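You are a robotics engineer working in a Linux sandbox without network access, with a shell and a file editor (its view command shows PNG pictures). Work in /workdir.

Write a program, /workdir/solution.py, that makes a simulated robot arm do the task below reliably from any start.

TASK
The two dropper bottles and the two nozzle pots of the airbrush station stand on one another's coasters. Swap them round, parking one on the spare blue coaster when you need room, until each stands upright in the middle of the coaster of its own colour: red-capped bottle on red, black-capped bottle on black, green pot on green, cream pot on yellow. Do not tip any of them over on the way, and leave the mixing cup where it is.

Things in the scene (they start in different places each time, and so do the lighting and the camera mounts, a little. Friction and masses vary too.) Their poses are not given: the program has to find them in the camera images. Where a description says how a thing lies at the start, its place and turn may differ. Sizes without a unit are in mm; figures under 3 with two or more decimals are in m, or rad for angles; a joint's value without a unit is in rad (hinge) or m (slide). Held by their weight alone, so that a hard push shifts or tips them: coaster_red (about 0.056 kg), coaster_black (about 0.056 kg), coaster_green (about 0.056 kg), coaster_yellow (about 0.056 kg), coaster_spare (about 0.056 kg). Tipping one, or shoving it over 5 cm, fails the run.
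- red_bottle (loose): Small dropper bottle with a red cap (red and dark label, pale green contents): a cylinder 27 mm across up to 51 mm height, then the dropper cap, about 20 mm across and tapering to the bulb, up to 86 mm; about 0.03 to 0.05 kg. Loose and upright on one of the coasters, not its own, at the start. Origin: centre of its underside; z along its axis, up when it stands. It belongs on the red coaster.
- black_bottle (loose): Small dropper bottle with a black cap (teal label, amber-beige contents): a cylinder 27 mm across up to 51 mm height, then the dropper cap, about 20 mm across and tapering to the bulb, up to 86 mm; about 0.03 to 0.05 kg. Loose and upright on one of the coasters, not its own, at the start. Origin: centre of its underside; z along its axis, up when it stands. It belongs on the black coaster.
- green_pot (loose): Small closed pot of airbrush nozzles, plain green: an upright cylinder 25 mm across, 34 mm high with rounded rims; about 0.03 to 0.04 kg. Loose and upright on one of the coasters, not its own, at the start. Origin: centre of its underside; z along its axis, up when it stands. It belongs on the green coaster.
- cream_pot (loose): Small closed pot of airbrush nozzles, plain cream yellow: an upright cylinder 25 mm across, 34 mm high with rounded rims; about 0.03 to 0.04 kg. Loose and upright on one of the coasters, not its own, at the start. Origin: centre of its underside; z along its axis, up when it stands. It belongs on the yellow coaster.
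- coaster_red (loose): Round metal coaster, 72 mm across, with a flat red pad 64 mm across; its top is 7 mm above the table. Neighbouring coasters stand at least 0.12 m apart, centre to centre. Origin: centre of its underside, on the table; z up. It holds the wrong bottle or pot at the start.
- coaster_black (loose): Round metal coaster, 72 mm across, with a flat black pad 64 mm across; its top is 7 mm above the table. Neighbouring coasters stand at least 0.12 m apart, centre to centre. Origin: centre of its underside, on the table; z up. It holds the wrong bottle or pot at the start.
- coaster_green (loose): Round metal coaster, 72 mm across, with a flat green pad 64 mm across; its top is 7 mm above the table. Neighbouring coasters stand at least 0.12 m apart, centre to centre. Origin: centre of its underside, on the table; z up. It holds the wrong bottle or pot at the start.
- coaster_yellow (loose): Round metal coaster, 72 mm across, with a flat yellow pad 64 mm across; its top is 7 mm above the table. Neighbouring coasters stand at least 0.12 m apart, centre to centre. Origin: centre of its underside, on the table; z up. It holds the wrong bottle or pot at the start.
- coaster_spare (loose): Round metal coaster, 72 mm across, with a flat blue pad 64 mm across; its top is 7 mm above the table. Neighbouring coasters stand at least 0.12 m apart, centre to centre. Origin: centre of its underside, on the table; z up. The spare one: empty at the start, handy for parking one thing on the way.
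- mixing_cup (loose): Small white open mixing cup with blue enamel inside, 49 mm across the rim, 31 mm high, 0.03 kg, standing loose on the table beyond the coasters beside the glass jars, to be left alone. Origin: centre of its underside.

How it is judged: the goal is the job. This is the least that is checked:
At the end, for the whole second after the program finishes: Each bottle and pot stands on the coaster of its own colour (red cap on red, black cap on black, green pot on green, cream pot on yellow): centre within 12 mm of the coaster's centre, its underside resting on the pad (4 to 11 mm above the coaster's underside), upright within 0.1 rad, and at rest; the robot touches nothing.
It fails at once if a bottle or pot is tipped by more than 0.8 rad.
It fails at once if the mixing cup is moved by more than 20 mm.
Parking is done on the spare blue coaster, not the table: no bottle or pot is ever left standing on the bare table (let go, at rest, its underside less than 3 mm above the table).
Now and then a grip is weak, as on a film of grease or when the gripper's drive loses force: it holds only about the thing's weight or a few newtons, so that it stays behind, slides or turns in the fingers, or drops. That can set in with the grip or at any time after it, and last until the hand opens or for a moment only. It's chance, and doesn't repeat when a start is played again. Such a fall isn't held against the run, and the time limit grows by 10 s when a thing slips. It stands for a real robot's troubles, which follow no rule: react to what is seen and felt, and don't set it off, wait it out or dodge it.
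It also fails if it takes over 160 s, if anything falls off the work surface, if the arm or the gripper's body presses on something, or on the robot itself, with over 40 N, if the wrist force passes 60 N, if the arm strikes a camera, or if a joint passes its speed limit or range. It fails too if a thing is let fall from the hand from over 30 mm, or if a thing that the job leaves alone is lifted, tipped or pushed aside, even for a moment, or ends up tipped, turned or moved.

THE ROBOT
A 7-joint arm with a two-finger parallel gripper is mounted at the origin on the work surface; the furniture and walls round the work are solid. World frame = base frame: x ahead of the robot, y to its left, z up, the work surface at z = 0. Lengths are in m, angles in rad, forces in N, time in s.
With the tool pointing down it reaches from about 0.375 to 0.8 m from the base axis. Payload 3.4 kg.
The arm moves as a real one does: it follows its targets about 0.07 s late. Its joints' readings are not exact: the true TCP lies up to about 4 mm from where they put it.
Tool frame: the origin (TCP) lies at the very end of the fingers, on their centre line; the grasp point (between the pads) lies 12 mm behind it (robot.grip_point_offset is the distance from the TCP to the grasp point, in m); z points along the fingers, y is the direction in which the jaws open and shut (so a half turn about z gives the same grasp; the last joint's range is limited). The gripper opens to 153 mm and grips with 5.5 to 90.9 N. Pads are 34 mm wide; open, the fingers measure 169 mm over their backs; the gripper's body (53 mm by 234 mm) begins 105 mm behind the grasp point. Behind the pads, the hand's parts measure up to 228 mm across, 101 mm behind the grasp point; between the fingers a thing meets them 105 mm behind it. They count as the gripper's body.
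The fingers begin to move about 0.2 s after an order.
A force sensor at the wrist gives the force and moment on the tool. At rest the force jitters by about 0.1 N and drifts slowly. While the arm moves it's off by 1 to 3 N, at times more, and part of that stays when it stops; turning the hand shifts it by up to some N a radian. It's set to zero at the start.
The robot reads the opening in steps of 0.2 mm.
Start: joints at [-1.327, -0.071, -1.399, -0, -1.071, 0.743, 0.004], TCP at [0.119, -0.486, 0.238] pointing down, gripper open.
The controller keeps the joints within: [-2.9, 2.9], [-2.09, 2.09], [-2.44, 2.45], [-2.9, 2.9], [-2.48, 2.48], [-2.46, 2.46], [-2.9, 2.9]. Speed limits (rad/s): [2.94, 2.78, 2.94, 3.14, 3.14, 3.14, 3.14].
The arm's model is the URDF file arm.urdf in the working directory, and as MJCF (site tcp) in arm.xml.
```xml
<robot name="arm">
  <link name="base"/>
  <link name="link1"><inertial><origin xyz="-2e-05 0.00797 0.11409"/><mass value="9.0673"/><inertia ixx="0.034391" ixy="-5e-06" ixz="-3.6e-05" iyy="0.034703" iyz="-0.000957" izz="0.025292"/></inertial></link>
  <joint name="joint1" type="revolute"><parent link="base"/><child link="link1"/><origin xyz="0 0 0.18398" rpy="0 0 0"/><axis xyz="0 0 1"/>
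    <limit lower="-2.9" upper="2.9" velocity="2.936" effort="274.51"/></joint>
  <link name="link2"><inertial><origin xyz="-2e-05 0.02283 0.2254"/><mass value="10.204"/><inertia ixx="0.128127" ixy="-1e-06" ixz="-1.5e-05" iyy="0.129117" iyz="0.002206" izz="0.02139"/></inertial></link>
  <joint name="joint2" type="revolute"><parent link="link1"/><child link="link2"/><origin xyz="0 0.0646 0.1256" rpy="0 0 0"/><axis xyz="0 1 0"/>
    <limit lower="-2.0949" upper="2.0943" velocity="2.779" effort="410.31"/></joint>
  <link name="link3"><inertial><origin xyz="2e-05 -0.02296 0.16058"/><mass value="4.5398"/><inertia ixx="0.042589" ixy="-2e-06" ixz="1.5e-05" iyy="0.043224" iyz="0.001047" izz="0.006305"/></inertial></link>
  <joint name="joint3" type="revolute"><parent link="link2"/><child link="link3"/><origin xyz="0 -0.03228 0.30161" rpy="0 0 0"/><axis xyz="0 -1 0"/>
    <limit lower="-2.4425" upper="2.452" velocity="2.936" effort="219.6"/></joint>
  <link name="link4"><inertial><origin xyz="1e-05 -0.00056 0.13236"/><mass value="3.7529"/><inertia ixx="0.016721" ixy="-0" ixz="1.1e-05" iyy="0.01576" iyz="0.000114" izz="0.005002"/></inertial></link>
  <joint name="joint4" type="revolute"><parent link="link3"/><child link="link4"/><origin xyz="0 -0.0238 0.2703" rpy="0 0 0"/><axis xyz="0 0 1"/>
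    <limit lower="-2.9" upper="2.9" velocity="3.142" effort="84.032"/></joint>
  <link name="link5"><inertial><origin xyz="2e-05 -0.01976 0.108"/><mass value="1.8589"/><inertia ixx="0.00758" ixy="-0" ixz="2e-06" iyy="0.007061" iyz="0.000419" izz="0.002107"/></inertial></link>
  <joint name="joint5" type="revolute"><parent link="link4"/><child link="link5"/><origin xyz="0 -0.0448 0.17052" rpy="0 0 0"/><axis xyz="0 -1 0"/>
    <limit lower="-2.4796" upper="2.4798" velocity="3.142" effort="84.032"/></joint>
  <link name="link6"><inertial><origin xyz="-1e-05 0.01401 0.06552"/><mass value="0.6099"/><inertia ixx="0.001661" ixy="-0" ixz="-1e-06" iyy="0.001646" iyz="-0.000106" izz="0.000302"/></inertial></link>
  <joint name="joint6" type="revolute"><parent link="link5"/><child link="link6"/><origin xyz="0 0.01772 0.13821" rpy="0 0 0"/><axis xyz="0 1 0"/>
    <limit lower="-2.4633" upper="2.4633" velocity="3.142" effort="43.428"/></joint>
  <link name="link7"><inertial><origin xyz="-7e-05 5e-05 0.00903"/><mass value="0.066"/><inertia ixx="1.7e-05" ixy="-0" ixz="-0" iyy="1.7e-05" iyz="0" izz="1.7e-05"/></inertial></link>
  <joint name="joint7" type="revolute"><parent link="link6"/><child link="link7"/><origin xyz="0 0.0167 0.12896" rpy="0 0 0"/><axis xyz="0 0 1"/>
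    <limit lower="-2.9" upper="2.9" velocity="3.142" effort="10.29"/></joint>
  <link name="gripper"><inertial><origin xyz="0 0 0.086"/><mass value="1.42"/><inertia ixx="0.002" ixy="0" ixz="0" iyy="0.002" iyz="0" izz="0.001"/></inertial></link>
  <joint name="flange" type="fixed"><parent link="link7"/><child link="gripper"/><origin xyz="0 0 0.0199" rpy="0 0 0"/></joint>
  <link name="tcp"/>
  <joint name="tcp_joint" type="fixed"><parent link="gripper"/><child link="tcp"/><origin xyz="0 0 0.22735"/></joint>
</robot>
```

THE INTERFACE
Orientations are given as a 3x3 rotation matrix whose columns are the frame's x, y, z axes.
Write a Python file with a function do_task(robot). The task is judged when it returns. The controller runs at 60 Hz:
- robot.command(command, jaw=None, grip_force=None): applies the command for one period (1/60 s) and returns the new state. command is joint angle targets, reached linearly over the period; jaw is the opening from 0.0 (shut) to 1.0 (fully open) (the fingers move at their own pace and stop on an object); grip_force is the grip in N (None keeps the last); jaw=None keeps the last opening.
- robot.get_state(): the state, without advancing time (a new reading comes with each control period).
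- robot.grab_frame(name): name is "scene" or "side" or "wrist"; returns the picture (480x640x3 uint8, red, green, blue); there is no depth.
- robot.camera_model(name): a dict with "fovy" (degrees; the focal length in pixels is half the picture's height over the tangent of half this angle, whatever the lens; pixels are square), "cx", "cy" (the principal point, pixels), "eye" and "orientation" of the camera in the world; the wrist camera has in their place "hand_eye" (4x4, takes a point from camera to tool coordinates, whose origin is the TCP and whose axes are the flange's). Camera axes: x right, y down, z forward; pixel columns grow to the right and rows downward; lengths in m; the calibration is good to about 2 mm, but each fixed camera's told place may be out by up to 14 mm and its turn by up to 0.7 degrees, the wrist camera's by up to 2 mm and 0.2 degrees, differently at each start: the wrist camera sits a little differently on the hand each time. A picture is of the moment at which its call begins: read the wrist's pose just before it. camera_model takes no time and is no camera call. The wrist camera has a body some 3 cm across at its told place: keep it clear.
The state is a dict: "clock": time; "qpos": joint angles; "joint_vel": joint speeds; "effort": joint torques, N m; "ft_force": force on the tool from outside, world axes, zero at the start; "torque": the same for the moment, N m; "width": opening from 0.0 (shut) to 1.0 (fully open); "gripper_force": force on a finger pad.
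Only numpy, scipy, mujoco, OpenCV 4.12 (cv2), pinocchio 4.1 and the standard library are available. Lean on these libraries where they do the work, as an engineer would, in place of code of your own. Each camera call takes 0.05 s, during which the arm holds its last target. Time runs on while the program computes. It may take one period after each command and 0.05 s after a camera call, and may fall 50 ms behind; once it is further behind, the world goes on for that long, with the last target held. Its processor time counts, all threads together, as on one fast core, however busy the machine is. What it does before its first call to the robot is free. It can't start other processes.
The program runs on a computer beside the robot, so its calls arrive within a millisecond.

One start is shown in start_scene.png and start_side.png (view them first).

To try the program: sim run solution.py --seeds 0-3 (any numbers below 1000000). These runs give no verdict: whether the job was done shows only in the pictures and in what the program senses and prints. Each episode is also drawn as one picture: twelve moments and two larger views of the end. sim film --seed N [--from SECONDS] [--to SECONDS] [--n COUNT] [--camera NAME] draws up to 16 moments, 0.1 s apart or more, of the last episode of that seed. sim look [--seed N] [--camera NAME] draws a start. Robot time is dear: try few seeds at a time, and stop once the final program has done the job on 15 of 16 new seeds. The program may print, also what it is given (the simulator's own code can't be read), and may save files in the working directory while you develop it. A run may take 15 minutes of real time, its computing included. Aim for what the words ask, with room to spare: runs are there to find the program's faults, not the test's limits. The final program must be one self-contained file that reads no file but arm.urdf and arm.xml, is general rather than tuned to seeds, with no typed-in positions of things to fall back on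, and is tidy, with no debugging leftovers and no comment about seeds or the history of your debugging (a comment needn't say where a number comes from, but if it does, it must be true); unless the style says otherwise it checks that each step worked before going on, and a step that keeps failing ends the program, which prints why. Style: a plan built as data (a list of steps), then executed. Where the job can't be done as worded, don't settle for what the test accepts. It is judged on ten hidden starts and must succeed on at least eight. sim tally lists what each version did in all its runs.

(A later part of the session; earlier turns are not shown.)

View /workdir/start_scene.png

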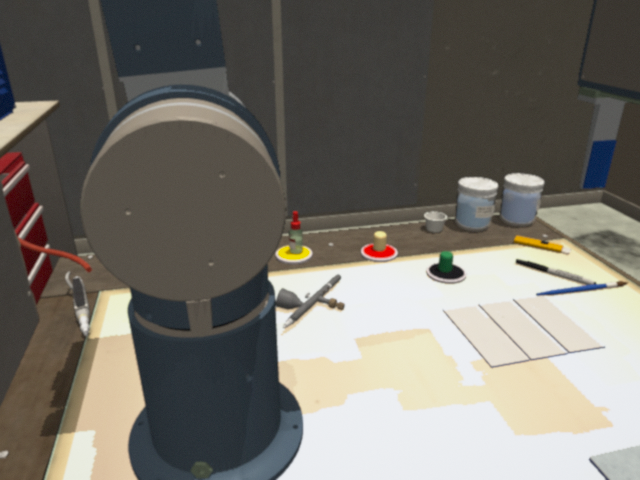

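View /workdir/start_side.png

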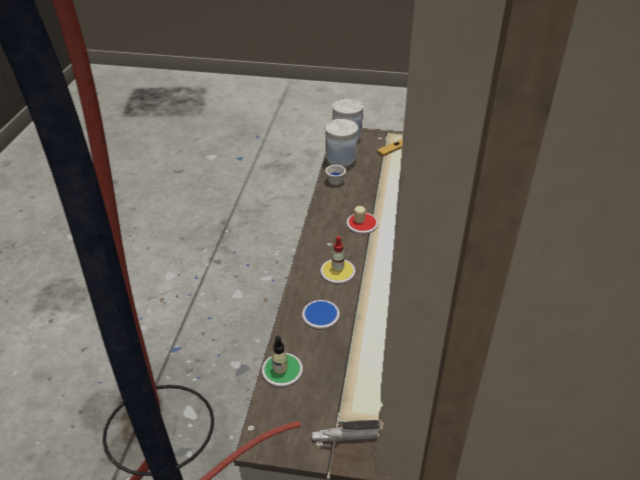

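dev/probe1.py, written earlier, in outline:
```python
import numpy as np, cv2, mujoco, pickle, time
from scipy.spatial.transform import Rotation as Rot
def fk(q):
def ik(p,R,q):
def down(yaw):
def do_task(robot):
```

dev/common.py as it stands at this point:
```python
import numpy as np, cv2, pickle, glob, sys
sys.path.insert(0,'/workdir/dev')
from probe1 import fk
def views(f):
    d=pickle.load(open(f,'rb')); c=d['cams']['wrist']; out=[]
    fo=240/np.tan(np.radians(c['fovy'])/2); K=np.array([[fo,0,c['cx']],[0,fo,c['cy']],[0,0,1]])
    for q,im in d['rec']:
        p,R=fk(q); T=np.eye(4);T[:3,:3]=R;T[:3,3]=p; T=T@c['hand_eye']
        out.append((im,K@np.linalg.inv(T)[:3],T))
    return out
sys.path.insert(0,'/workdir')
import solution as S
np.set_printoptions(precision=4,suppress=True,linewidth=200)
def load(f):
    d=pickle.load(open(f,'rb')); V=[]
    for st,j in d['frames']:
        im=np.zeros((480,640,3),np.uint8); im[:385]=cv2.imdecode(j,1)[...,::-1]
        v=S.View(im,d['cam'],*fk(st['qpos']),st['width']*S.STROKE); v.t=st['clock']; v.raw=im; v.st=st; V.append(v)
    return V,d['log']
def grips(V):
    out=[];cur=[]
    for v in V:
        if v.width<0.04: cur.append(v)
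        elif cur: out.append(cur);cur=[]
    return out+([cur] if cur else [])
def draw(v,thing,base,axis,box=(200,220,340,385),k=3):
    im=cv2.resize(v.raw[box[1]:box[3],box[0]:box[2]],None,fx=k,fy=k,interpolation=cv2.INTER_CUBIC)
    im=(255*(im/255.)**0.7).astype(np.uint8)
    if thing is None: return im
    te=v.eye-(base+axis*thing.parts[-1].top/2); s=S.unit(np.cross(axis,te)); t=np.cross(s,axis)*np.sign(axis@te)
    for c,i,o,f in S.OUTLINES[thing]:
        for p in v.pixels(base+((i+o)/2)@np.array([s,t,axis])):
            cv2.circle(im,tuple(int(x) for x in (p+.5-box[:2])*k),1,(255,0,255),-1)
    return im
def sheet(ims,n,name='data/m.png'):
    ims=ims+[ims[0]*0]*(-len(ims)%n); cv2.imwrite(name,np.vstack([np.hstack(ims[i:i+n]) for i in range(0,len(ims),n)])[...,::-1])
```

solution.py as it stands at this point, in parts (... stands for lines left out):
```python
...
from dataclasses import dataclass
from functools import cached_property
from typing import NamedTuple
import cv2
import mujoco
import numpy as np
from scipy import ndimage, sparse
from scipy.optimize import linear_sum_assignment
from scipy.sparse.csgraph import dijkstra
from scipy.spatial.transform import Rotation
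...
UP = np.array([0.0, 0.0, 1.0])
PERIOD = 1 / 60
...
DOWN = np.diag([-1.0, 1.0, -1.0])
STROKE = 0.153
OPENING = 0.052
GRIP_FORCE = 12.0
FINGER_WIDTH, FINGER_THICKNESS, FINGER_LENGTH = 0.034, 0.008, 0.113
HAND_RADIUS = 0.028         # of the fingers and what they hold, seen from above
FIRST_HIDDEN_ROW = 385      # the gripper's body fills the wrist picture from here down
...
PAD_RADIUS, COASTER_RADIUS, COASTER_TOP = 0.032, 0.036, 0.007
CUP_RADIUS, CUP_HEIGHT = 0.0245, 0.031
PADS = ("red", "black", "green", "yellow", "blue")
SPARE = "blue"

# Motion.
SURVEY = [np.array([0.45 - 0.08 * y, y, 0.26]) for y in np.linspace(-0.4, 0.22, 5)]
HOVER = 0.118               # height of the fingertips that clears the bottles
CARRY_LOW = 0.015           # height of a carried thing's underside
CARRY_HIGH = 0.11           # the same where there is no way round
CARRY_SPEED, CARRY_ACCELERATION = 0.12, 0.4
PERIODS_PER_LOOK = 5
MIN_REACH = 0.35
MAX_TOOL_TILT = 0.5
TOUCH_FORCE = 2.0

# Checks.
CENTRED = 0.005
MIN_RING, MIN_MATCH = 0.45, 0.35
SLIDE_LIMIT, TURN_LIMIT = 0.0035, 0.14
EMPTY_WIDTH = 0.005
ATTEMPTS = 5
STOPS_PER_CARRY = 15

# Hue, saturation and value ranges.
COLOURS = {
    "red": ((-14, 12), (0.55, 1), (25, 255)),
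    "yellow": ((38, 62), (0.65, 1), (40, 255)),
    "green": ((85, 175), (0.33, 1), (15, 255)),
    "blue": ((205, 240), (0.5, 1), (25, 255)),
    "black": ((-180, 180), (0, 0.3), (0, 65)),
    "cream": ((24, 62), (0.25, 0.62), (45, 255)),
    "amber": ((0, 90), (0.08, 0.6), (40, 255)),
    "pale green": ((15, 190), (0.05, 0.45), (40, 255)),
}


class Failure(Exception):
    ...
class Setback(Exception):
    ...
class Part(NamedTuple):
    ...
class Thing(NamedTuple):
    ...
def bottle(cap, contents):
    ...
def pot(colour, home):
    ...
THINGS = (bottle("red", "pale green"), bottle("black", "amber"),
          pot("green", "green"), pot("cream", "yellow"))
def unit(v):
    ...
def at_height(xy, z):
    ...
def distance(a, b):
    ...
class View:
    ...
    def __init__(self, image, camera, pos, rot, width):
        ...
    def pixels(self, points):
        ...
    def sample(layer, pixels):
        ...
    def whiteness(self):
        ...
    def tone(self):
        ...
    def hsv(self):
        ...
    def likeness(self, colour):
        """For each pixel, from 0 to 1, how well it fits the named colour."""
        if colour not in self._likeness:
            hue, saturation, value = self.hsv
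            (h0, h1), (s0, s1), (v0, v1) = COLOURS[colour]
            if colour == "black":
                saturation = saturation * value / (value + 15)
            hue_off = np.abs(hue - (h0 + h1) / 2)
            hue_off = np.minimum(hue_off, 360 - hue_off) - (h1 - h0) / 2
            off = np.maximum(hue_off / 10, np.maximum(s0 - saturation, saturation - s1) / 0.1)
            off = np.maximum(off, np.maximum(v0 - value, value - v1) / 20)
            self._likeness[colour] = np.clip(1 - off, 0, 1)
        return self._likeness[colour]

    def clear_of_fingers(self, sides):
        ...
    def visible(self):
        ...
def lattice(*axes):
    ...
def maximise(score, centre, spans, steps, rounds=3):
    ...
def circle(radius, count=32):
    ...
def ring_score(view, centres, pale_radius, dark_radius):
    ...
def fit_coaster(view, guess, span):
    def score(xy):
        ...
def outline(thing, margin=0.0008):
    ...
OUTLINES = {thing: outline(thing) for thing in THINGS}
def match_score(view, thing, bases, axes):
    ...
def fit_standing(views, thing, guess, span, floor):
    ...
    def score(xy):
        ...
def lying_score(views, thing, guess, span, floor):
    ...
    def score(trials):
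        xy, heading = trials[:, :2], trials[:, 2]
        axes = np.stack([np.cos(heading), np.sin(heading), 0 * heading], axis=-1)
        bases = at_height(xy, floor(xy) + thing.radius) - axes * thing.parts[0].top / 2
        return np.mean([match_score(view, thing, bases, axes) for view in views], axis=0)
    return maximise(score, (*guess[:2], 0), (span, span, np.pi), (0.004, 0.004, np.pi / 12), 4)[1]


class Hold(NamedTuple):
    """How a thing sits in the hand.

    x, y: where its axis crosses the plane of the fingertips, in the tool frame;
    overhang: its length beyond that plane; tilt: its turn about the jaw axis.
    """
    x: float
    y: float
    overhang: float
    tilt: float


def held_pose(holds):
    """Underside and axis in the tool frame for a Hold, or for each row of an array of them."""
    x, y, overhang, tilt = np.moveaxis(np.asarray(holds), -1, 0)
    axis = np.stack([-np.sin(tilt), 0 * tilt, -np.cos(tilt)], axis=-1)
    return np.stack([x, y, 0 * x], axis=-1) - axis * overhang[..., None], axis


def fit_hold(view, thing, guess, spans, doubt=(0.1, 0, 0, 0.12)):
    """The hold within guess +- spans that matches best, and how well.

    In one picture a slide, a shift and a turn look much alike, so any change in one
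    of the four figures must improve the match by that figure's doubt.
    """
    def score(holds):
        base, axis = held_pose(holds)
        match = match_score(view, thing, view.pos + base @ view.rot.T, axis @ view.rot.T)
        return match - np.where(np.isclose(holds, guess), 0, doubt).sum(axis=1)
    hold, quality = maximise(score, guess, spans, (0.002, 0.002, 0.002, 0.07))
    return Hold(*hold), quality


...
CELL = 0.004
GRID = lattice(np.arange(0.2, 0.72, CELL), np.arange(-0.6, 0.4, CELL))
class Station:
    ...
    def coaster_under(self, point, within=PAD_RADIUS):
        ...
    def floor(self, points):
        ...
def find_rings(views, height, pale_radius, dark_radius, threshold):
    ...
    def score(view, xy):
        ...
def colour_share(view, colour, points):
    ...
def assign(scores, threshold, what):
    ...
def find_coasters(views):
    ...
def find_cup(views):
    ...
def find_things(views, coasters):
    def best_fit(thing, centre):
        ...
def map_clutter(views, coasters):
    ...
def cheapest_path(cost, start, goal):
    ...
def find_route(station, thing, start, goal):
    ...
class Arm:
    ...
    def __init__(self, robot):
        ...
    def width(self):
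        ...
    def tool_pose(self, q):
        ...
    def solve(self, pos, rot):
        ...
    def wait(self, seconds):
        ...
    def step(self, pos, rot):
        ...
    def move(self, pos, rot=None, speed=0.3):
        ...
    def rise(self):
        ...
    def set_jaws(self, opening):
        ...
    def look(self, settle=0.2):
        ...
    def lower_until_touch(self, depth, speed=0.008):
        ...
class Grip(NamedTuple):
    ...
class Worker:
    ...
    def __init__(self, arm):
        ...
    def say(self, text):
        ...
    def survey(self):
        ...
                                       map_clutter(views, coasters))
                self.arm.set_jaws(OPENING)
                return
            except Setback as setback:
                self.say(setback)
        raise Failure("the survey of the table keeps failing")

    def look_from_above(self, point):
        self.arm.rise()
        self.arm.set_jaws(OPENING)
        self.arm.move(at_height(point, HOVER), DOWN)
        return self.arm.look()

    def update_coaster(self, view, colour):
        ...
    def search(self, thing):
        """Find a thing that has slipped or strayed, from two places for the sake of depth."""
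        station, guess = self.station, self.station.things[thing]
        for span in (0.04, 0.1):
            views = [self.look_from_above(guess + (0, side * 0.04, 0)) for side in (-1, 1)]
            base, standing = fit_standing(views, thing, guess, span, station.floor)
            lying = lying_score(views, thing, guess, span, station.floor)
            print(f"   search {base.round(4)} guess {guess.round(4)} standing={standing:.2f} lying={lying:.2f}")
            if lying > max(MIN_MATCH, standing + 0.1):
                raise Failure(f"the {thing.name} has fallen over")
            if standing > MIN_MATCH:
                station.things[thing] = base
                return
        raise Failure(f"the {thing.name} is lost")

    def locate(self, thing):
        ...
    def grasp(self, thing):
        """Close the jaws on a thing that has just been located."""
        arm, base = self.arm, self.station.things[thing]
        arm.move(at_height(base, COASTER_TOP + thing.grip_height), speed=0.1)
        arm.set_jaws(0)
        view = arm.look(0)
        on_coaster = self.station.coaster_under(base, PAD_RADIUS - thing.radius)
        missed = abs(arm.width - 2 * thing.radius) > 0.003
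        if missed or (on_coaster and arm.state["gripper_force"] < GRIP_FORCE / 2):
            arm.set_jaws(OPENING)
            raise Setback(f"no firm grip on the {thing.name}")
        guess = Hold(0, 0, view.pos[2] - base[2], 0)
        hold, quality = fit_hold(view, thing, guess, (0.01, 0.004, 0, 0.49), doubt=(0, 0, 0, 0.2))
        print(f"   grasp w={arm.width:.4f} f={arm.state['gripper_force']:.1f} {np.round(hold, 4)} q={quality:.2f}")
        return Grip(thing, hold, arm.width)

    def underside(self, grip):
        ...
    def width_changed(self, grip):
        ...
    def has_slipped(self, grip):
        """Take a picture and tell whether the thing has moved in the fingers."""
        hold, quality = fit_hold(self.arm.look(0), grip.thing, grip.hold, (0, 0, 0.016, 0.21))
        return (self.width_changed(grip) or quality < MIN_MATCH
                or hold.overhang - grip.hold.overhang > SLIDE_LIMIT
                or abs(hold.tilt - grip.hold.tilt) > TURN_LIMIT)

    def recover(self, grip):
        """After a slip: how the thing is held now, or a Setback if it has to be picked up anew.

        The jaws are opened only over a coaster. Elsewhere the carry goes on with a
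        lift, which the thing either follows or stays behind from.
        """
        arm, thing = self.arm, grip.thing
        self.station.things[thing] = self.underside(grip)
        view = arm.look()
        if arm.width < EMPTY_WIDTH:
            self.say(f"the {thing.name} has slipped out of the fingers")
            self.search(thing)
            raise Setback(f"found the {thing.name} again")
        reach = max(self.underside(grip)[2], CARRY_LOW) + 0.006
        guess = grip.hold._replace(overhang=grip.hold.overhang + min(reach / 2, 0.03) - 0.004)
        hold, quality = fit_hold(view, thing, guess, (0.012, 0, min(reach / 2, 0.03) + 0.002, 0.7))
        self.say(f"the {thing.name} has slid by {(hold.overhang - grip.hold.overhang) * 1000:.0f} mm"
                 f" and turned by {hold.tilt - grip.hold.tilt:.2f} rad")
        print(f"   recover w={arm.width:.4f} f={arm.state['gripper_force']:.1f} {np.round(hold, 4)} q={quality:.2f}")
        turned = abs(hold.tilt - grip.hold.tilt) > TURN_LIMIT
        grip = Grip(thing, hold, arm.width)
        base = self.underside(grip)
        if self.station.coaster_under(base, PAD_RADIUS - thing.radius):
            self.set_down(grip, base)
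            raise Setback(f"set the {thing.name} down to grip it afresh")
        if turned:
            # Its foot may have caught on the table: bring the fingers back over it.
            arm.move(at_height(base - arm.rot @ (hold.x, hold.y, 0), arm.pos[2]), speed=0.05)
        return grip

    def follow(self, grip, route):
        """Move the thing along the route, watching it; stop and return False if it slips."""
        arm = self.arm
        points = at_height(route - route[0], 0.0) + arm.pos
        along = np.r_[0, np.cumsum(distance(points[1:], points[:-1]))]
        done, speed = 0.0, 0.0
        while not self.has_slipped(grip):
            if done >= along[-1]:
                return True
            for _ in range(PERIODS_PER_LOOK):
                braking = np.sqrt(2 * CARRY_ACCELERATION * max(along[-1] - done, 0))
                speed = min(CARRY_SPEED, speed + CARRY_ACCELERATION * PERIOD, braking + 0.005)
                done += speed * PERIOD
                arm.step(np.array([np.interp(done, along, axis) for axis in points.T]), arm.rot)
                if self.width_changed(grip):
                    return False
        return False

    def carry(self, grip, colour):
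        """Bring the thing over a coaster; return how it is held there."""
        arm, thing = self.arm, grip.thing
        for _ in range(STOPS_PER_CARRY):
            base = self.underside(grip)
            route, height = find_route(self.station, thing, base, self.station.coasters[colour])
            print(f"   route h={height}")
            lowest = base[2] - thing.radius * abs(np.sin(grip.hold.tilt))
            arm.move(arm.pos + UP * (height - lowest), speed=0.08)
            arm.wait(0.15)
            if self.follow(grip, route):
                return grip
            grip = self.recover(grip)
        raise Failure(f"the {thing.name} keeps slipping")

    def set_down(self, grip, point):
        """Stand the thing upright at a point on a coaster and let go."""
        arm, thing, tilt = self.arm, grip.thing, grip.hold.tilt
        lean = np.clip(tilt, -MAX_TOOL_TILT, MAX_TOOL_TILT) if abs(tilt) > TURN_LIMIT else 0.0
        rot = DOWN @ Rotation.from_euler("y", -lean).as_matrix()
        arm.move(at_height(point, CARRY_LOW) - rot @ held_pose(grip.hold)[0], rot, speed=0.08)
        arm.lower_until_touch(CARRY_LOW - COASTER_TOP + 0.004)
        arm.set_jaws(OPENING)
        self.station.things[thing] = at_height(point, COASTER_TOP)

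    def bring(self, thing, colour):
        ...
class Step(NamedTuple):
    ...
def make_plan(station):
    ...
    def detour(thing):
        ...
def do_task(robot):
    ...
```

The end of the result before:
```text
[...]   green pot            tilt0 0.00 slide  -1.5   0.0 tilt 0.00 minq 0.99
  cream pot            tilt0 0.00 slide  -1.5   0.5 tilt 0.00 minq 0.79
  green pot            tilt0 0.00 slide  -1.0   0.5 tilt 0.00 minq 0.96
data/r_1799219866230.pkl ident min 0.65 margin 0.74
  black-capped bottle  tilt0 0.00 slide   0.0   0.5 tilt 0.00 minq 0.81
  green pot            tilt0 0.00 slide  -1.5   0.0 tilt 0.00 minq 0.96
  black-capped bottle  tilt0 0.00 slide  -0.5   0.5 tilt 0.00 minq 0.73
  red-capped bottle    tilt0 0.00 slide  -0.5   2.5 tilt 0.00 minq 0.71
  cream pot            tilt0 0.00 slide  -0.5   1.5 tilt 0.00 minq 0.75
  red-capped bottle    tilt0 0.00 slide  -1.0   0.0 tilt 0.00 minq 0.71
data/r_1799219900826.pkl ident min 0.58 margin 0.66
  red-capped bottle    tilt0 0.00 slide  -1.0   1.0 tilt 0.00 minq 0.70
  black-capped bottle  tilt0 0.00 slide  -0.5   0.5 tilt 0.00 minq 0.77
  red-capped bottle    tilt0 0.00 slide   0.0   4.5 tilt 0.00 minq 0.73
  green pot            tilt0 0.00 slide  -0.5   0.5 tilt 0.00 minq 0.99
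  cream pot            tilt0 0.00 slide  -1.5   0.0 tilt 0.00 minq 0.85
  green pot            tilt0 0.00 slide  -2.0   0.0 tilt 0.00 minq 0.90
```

```bash
cd /workdir; sed -i 's/or hold.overhang - grip.hold.overhang > SLIDE_LIMIT/or abs(hold.overhang - grip.hold.overhang) > SLIDE_LIMIT/; s/^SLIDE_LIMIT, TURN_LIMIT = 0.0035/SLIDE_LIMIT, TURN_LIMIT = 0.0042/' solution.py; cat > dev/inject.py <<'E'
"""Runs the solution with the jaws deliberately loosened now and then, to exercise its recovery."""
import sys, time, pickle, numpy as np, cv2
sys.path.insert(0,'/workdir'); sys.path.insert(0,'/workdir/dev')
import solution, rec
from probe1 import fk
# per grip: None or (path length after which the jaws loosen, duration)
FAULTS=[(0.12,99),None,(0.07,99),None,(0.0,99),None,(0.09,0.08),(0.09,99),None]
class Inj(rec.Rec):
    n=-1; held=False
    def command(s,q,jaw=None,grip_force=None):
        st=s.r.get_state(); p=fk(st['qpos'])[0]; w=st['width']*0.153
        if jaw>0: s.held=False
        elif not s.held and st['gripper_force']>5 and 0.02<w<0.03 and p[2]<0.05:
            s.held=True; s.n+=1; s.w=w; s.p0=p; s.t0=None; s.tg=st['clock']
        if s.held and s.n<len(FAULTS) and FAULTS[s.n]:
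            d,T=FAULTS[s.n]
            if s.t0 is None and st['clock']>s.tg+0.15 and np.linalg.norm((p-s.p0)[:2])>=d: s.t0=st['clock']; print('   INJECT',round(s.t0,2),d,T)
            if s.t0 and st['clock']<s.t0+T:
                z=p[2]
                wd=(s.w+0.001 if z<0.038 else 0) if s.w<0.0257 else (s.w+0.001 if z<0.056 else 0.0215 if z<0.072 else 0.0125 if z<0.092 else 0)
                jaw=wd/0.153
        return super().command(q,jaw=jaw,grip_force=grip_force)
def do_task(robot):
    rec.Rec=Inj; rec.do_task(robot)
E
sim run dev/inject.py --seeds 8-9 > data/log2.txt; grep -v 'locate\|h=0.015\|check:\|move:\|park:' data/log2.txt
```

```text
seed 8: ran (99.59 s, 0.57 s of it while the program computed)
  peaks (forces smoothed over 0.04 s; joint_speed as a share of its limit): {'wrist_N': 26.47, 'joint_speed': 0.45}
  printed:
       grasp w=0.0268 f=12.0 [ 0.0015 -0.0005  0.0229  0.    ] q=0.79
       INJECT 12.82 0.12 99
     13.4 s  the red-capped bottle has slid by 20 mm and turned by 0.00 rad
       recover w=0.0278 f=0.0 [ 0.0005 -0.0005  0.0429  0.    ] q=0.70
     14.2 s  the red-capped bottle has slid by 18 mm and turned by 0.00 rad
       recover w=0.0225 f=9.9 [ 0.0005 -0.0005  0.0614  0.    ] q=0.72
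     15.0 s  the red-capped bottle has slid by 18 mm and turned by 0.00 rad
       recover w=0.0188 f=12.0 [ 0.0005 -0.0005  0.0799  0.    ] q=0.68
       touch z=0.0844
     22.0 s  the red-capped bottle stands on the blue coaster, 1.0 mm off centre
       grasp w=0.0246 f=12.0 [0.0015 0.     0.0106 0.    ] q=1.00
       touch z=0.0168
     35.6 s  the cream pot stands on the yellow coaster, 0.8 mm off centre
       grasp w=0.0268 f=12.0 [ 0.0005 -0.0015  0.0228  0.    ] q=0.81
     39.3 s  the red-capped bottle has slid by 10 mm and turned by 0.00 rad
       recover w=0.0268 f=12.0 [ 0.0005 -0.0015  0.0328  0.    ] q=0.79
       touch z=0.0390
     41.6 s  set the red-capped bottle down to grip it afresh
       grasp w=0.0268 f=12.0 [ 0.001  -0.0015  0.0228  0.    ] q=0.81
       touch z=0.0295
     50.1 s  the red-capped bottle stands on the red coaster, 0.5 mm off centre
       grasp w=0.0268 f=12.0 [ 0.0005 -0.001   0.0229  0.    ] q=0.76
       INJECT 53.9 0.0 99
     54.5 s  the black-capped bottle has slid by 11 mm and turned by 0.00 rad
       recover w=0.0278 f=0.0 [ 0.0005 -0.001   0.0334  0.    ] q=0.75
     57.2 s  set the black-capped bottle down to grip it afresh
       grasp w=0.0268 f=12.0 [ 0.0005 -0.001   0.0229  0.    ] q=0.79
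       touch z=0.0295
     70.3 s  the black-capped bottle stands on the blue coaster, 1.8 mm off centre
       grasp w=0.0246 f=12.0 [0.001  0.     0.0106 0.    ] q=0.98
       INJECT 75.05 0.09 0.08
     75.6 s  the green pot has slid by 15 mm and turned by 0.00 rad
       recover w=0.0244 f=12.0 [0.001  0.     0.0256 0.    ] q=0.99
       touch z=0.0322
     82.5 s  the green pot stands on the green coaster, 1.1 mm off centre
       grasp w=0.0268 f=12.0 [ 0.001  -0.001   0.0229  0.    ] q=0.81
       INJECT 87.75 0.09 99
     88.3 s  the black-capped bottle has slid by 15 mm and turned by 0.00 rad
       recover w=0.0278 f=0.0 [ 0.001  -0.001   0.0379  0.    ] q=0.73
     89.2 s  the black-capped bottle has slid by 15 mm and turned by 0.00 rad
       recover w=0.0278 f=0.1 [ 0.001  -0.001   0.0529  0.    ] q=0.68
     90.0 s  the black-capped bottle has slid by 2 mm and turned by 0.00 rad
       recover w=0.0214 f=0.0 [ 0.001  -0.001   0.0554  0.    ] q=0.43
     90.9 s  the black-capped bottle has slid by 11 mm and turned by 0.00 rad
       recover w=0.0216 f=1.0 [ 0.001  -0.001   0.0664  0.    ] q=0.29
     91.6 s  the black-capped bottle has slid by 2 mm and turned by 0.00 rad
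       recover w=0.0186 f=12.6 [ 0.001  -0.001   0.0684  0.    ] q=0.23
     92.2 s  the black-capped bottle has slid by 2 mm and turned by 0.00 rad
       recover w=0.0186 f=12.1 [ 0.001  -0.001   0.0704  0.    ] q=0.19
     92.7 s  the black-capped bottle has slid by -7 mm and turned by 0.42 rad
       recover w=0.0186 f=11.9 [ 0.001  -0.001   0.0639  0.42  ] q=0.19
     93.9 s  the black-capped bottle has slid by 24 mm and turned by 0.00 rad
       recover w=0.0188 f=13.0 [-0.0015 -0.001   0.0876  0.42  ] q=0.19
     94.7 s  the black-capped bottle has slid by 1 mm and turned by 0.00 rad
       recover w=0.0188 f=11.8 [-0.0015 -0.001   0.0889  0.42  ] q=0.31
     95.2 s  the black-capped bottle has slid by 2 mm and turned by 0.00 rad
       recover w=0.0188 f=11.8 [-0.0015 -0.001   0.0906  0.42  ] q=0.30
     95.8 s  the black-capped bottle has slid by 0 mm and turned by 0.00 rad
       recover w=0.0188 f=11.8 [-0.0015 -0.001   0.0909  0.42  ] q=0.30
     96.3 s  the black-capped bottle has slid by -2 mm and turned by 0.00 rad
       recover w=0.0188 f=11.8 [-0.0015 -0.001   0.0891  0.42  ] q=0.32
     96.9 s  the black-capped bottle has slid by 2 mm and turned by 0.00 rad
       recover w=0.0188 f=11.8 [-0.0015 -0.001   0.0909  0.42  ] q=0.30
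     97.4 s  the black-capped bottle has slid by -0 mm and turned by 0.00 rad
       recover w=0.0188 f=11.8 [-0.0015 -0.001   0.0907  0.42  ] q=0.30
     98.0 s  the black-capped bottle has slid by 0 mm and turned by 0.00 rad
       recover w=0.0188 f=11.8 [-0.0015 -0.001   0.0909  0.42  ] q=0.32
     98.0 s  giving up: the black-capped bottle keeps slipping
    data/r_1799220587144.pkl
seed 9: ran (25.07 s, 1.19 s of it while the program computed)
  peaks (forces smoothed over 0.04 s; joint_speed as a share of its limit): {'wrist_N': 1.87, 'joint_speed': 0.37}
  printed:
       grasp w=0.0246 f=12.0 [ 0.002  -0.001   0.0106  0.    ] q=0.91
       INJECT 13.38 0.12 99
     14.0 s  the green pot has slid by 8 mm and turned by 0.00 rad
       recover w=0.0257 f=0.0 [ 0.002  -0.001   0.0191  0.    ] q=0.96
     16.6 s  set the green pot down to grip it afresh
     17.6 s  the green pot stands on the blue coaster, 2.2 mm off centre
       search [0.4213 0.2375 0.007 ] guess [0.4248 0.2385 0.007 ] standing=0.22 lying=0.22
       search [0.4213 0.2375 0.007 ] guess [0.4248 0.2385 0.007 ] standing=0.23 lying=0.21
     22.9 s  giving up: the black-capped bottle is lost
    data/r_1799220125103.pkl
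seed 8 drawn, picture: /workdir/pics/film_15_8.png
seed 9 drawn, picture: /workdir/pics/film_15_9.png
2 run
```

```bash
cd /workdir; grep 'locate' data/log2.txt | tail -3; cat > dev/t13.py <<'E'
from common import *
T=S.THINGS; ims=[]
V,L=load('data/r_1799220125103.pkl')
for v in V[-5:-2]:
    b=np.array([.4248,.2385,.007]); u=v.pixels(b[None])[0].astype(int)
    ims.append(cv2.resize(draw(v,T[1],b,S.UP,(u[0]-70,u[1]-60,u[0]+70,u[1]+105),3),(420,495)))
    u=v.pixels(np.array([[b+S.UP*.03+(.009,0,0),b+S.UP*.06,b+S.UP*.08]]))[0].astype(int); print([[round(float(c[y,x]),2) for c in v.hsv] for x,y in u])
V,L=load('data/r_1799220587144.pkl')
for t in (88.2,89.1,89.9,90.8,91.5,92.6,97.9):
    v=min(V,key=lambda v:abs(v.t-t)); print(v.t,v.pos)
    ims.append(draw(v,T[1],S.at_height(v.pos+(-0.001,-0.001,0),0),S.UP,(200,170,340,335)))
    b=S.at_height(v.pos,0);u=v.pixels(np.array([[b+S.UP*.03+(.009,0,0),b+S.UP*.06,b+S.UP*.08]]))[0].astype(int); print([[round(float(c[y,x]),2) for c in v.hsv] for x,y in u])
sheet(ims,5)
E
python dev/t13.py
```

View /workdir/data/m.png

```text
       locate green pot [ 0.478  -0.2051  0.007 ] q=0.80
       locate green pot [ 0.4811 -0.0719  0.007 ] q=0.93
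       locate black-capped bottle [0.4198 0.2365 0.007 ] q=0.30
[[27.29, 0.49, 185.03], [10.42, 0.45, 51.24], [7.14, 0.38, 51.7]]
[[29.95, 0.48, 194.32], [14.41, 0.14, 94.36], [20.8, 0.14, 95.99]]
[[25.82, 0.51, 177.39], [12.59, 0.19, 93.56], [18.54, 0.13, 104.72]]
88.1 [ 0.4571 -0.1298  0.0379]
[[52.92, 0.36, 195.91], [297.28, 0.09, 7.2], [33.73, 0.17, 15.97]]
88.9833 [ 0.4571 -0.1235  0.0532]
[[53.53, 0.35, 194.53], [31.58, 0.4, 5.95], [34.93, 0.22, 12.59]]
89.9667 [ 0.4565 -0.1216  0.0675]
[[49.09, 0.38, 155.07], [34.58, 0.15, 12.09], [45.63, 0.13, 14.52]]
90.6833 [ 0.4569 -0.1135  0.0706]
[[66.4, 0.12, 58.33], [178.43, 0.24, 13.13], [27.02, 0.17, 13.96]]
91.3833 [ 0.4592 -0.1089  0.0836]
[[33.27, 0.26, 61.37], [50.84, 0.17, 15.87], [154.86, 0.0, 10.76]]
92.4833 [ 0.4565 -0.1082  0.085 ]
[[35.46, 0.19, 85.59], [342.29, 0.11, 16.65], [325.27, 0.16, 10.58]]
97.9833 [ 0.431  -0.1083  0.1033]
[[29.75, 0.38, 51.99], [37.39, 0.44, 149.36], [2.67, 0.22, 17.88]]
```

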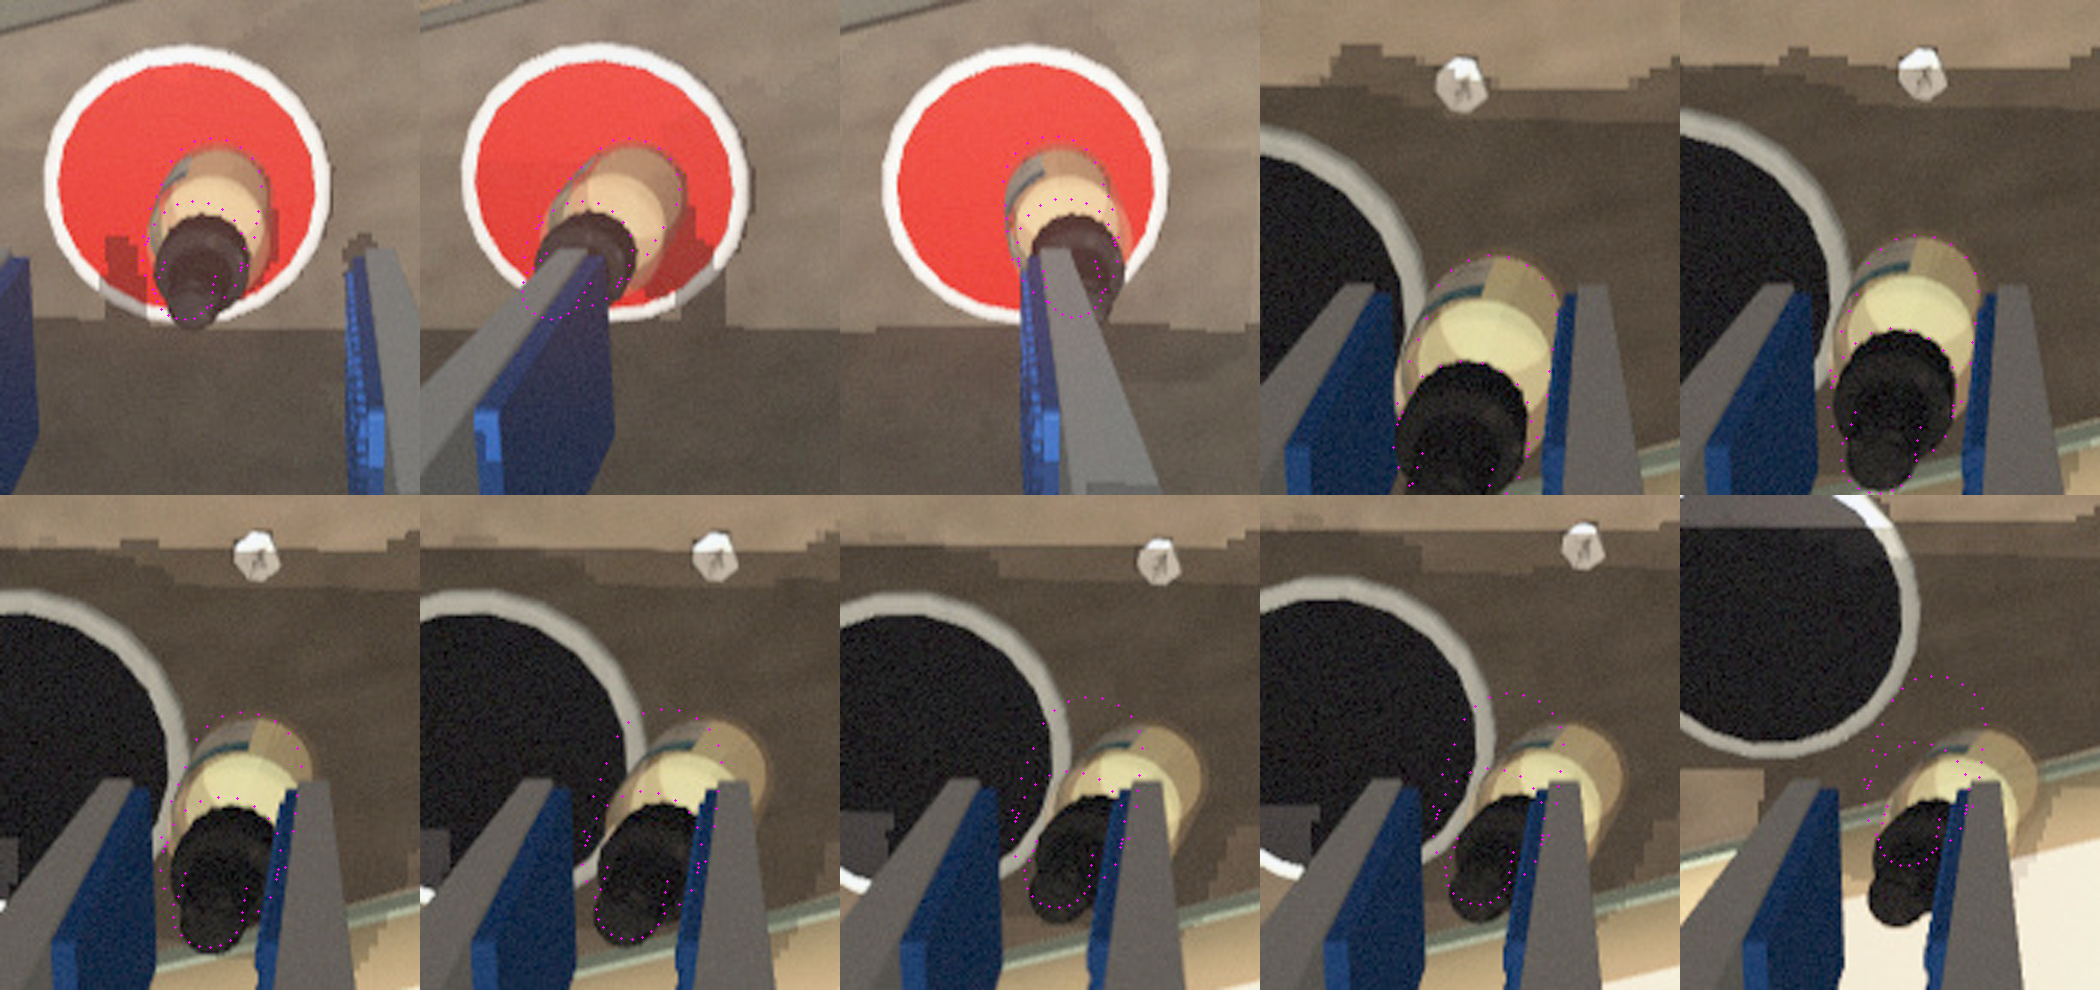

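```bash
cd /workdir; python - <<'E'
s=open('solution.py').read()
def rep(a,b):
    global s
    assert s.count(a)==1,(a,s.count(a)); s=s.replace(a,b)
def between(a,b,new):
    global s
    i=s.index(a); j=s.index(b,i) if b else len(s); s=s[:i]+new+s[j:]
rep('(0, 0.3), (0, 65))','(0, 0.5), (0, 72))')
rep('''            if colour == "black":
                saturation = saturation * value / (value + 15)
''','''            if colour == "black":   # near black, noise alone makes pixels look saturated
                saturation = saturation * value / (value + 5)
''')
between('class Hold','def fit_hold','''class Hold(NamedTuple):
    """How a thing sits in the hand."""
    x: float                # where its axis crosses the plane of the fingertips, in the tool frame
    y: float
    overhang: float         # its length beyond that plane
    tilt: float = 0.0       # its turn about the jaw axis
    lean: float = 0.0       # its turn towards one finger, which only a cap allows


def held_pose(holds):
    """Underside and axis in the tool frame for a Hold, or for each row of an array of them."""
    x, y, overhang, tilt, lean = np.moveaxis(np.asarray(holds), -1, 0)
    axis = -np.stack([np.sin(tilt) * np.cos(lean), np.sin(lean), np.cos(tilt) * np.cos(lean)], axis=-1)
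    return np.stack([x, y, 0 * x], axis=-1) - axis * overhang[..., None], axis


''')
rep('doubt=(0.1, 0, 0, 0.12)):','doubt=Hold(0.1, 0, 0, 0.12, 0.05)):')
rep('''so any change in one
    of the four figures must improve the match by that figure's doubt.''','''so a change in any
    figure of the hold must improve the match by that figure's doubt.''')
rep('(0.002, 0.002, 0.002, 0.07))','Hold(0.002, 0.002, 0.002, 0.07, 0.05))')
rep('''        guess = Hold(0, 0, view.pos[2] - base[2], 0)
        hold, quality = fit_hold(view, thing, guess, (0.01, 0.004, 0, 0.49), doubt=(0, 0, 0, 0.2))''','''        hold, quality = fit_hold(view, thing, Hold(0, 0, view.pos[2] - base[2]),
                                 spans=Hold(0.01, 0.004, 0, 0.49), doubt=Hold(0, 0, 0, 0.2))''')
rep('grip.hold, (0, 0, 0.016, 0.21))','grip.hold, Hold(0, 0, 0.016, 0.21))')
between('        reach = max(self.underside','    def follow','''        # It can have slid as far as the table.
        half_way = min(self.underside(grip)[2], 0.06) / 2
        by_cap = arm.width < 2 * thing.radius - 0.003
        hold, quality = fit_hold(view, thing, grip.hold._replace(overhang=grip.hold.overhang + half_way),
                                 Hold(0.008, 0, half_way + 0.005, 0.56, 0.3 if by_cap else 0))
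        turn = np.hypot(hold.tilt - grip.hold.tilt, hold.lean - grip.hold.lean)
        self.say(f"the {thing.name} has slid by {(hold.overhang - grip.hold.overhang) * 1000:.0f} mm"
                 f" and turned by {turn:.2f} rad")
        print(f"   recover w={arm.width:.4f} f={arm.state['gripper_force']:.1f} z={view.pos[2]:.4f} {np.round(hold, 4)} q={quality:.2f}")
        grip = Grip(thing, hold, arm.width)
        base = self.underside(grip)
        if self.station.coaster_under(base, PAD_RADIUS - thing.radius):
            self.set_down(grip, base)
            raise Setback(f"set the {thing.name} down to grip it afresh")
        if turn > TURN_LIMIT:
            # Its foot may have caught on the table: bring the fingers back over it.
            arm.move(at_height(base - arm.rot @ (hold.x, hold.y, 0), arm.pos[2]), speed=0.05)
        return grip

''')
rep('def follow(self, grip, route):','def follow(self, grip, route, top_speed):')
rep('speed = min(CARRY_SPEED,','speed = min(top_speed,')
rep('for _ in range(STOPS_PER_CARRY):','for stops in range(STOPS_PER_CARRY):')
rep('self.follow(grip, route):','self.follow(grip, route, WARY_SPEED if stops else CARRY_SPEED):')
rep('CARRY_SPEED, CARRY_ACCELERATION = 0.12, 0.4','CARRY_SPEED, WARY_SPEED, CARRY_ACCELERATION = 0.12, 0.08, 0.4')
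rep('STOPS_PER_CARRY = 15','STOPS_PER_CARRY = 20')
between('        arm, thing, tilt =','        arm.lower_until','''        arm = self.arm
        base, axis = held_pose(grip.hold)
        askew = np.arccos(np.clip(DOWN[2] @ axis, -1, 1))
        righting = unit(np.cross(DOWN @ axis, UP)) * min(askew, MAX_TOOL_TILT) * (askew > TURN_LIMIT)
        rot = Rotation.from_rotvec(righting).as_matrix() @ DOWN
        arm.move(at_height(point, CARRY_LOW) - rot @ base, rot, speed=0.08)
''')
rep('self.station.things[thing] = at_height(point, COASTER_TOP)','self.station.things[grip.thing] = at_height(point, COASTER_TOP)')
rep('def look_from_above(self, point):','def look_from_above(self, point, height=HOVER):')
rep('self.arm.move(at_height(point, HOVER), DOWN)','self.arm.move(at_height(point, height), DOWN)')
rep('''        for span in (0.04, 0.1):
            views = [self.look_from_above(guess + (0, side * 0.04, 0)) for side in (-1, 1)]''','''        for span, height in ((0.04, 0.19), (0.1, 0.27)):
            views = [self.look_from_above(guess + (0, side * 0.05, 0), height) for side in (-1, 1)]''')
open('solution.py','w').write(s)
s=open('dev/inject.py').read()
s=s.replace("0.0215 if z<0.072 else 0.0125 if z<0.092 else 0","0.0205 if z<0.090 else 0")
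s=s.replace("FAULTS=[(0.12,99),None,(0.07,99),None,(0.0,99),None,(0.09,0.08),(0.09,99),None]","FAULTS=[(0.06,99),None,(0.07,99),None,(0.04,99),None,(0.065,99),None]")
open('dev/inject.py','w').write(s)
E
cat > dev/t14.py <<'E'
from common import *
import time
T=S.THINGS; ims=[]
V,L=load('data/r_1799220125103.pkl')
print(S.fit_standing([V[-5]],T[1],np.array([.4248,.2385,.007]),.02,lambda xy:.007))
V,L=load('data/r_1799220587144.pkl')
print('force peak at',L[np.linalg.norm(L[:,3:6],axis=1).argmax(),:6])
h=S.Hold(.001,-.001,.053)
for t in (89.9,90.8,91.5,92.6,97.9):
    v=min(V,key=lambda v:abs(v.t-t)); t0=time.process_time()
    h,q=S.fit_hold(v,T[1],h._replace(overhang=h.overhang+.0075),S.Hold(.008,0,.0125,.56,.3)); print(v.pos[2],np.array(h),q,time.process_time()-t0)
    b,a=S.held_pose(h)
    ims.append(draw(v,T[1],v.pos+v.rot@b,v.rot@a,(200,170,340,335)))
sheet(ims,5)
E
python dev/t14.py
```

View /workdir/data/m.png

```text
(array([0.4213, 0.237 , 0.007 ]), 0.5846043825149536)
force peak at [93.4833  0.1218 13.3671  4.1144  0.5518 30.5939]
0.06749377003269455 [ 0.005 -0.001  0.074  0.     0.   ] 0.5427704691886902 0.2791940620000002
0.07058310459346748 [ 0.005  -0.001   0.0755  0.     -0.1625] 0.592219066619873 0.36322417399999996
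0.08358374452747402 [ 0.005  -0.001   0.073   0.     -0.1625] 0.4090052843093872 0.2309210730000002
0.08502440695904892 [ 0.005  -0.001   0.07    0.     -0.1625] 0.4188128411769867 0.22176570600000023
0.1033364232888433 [ 0.005  -0.001   0.0835  0.0525 -0.1625] 0.42178714752197266 0.2279050309999997
```

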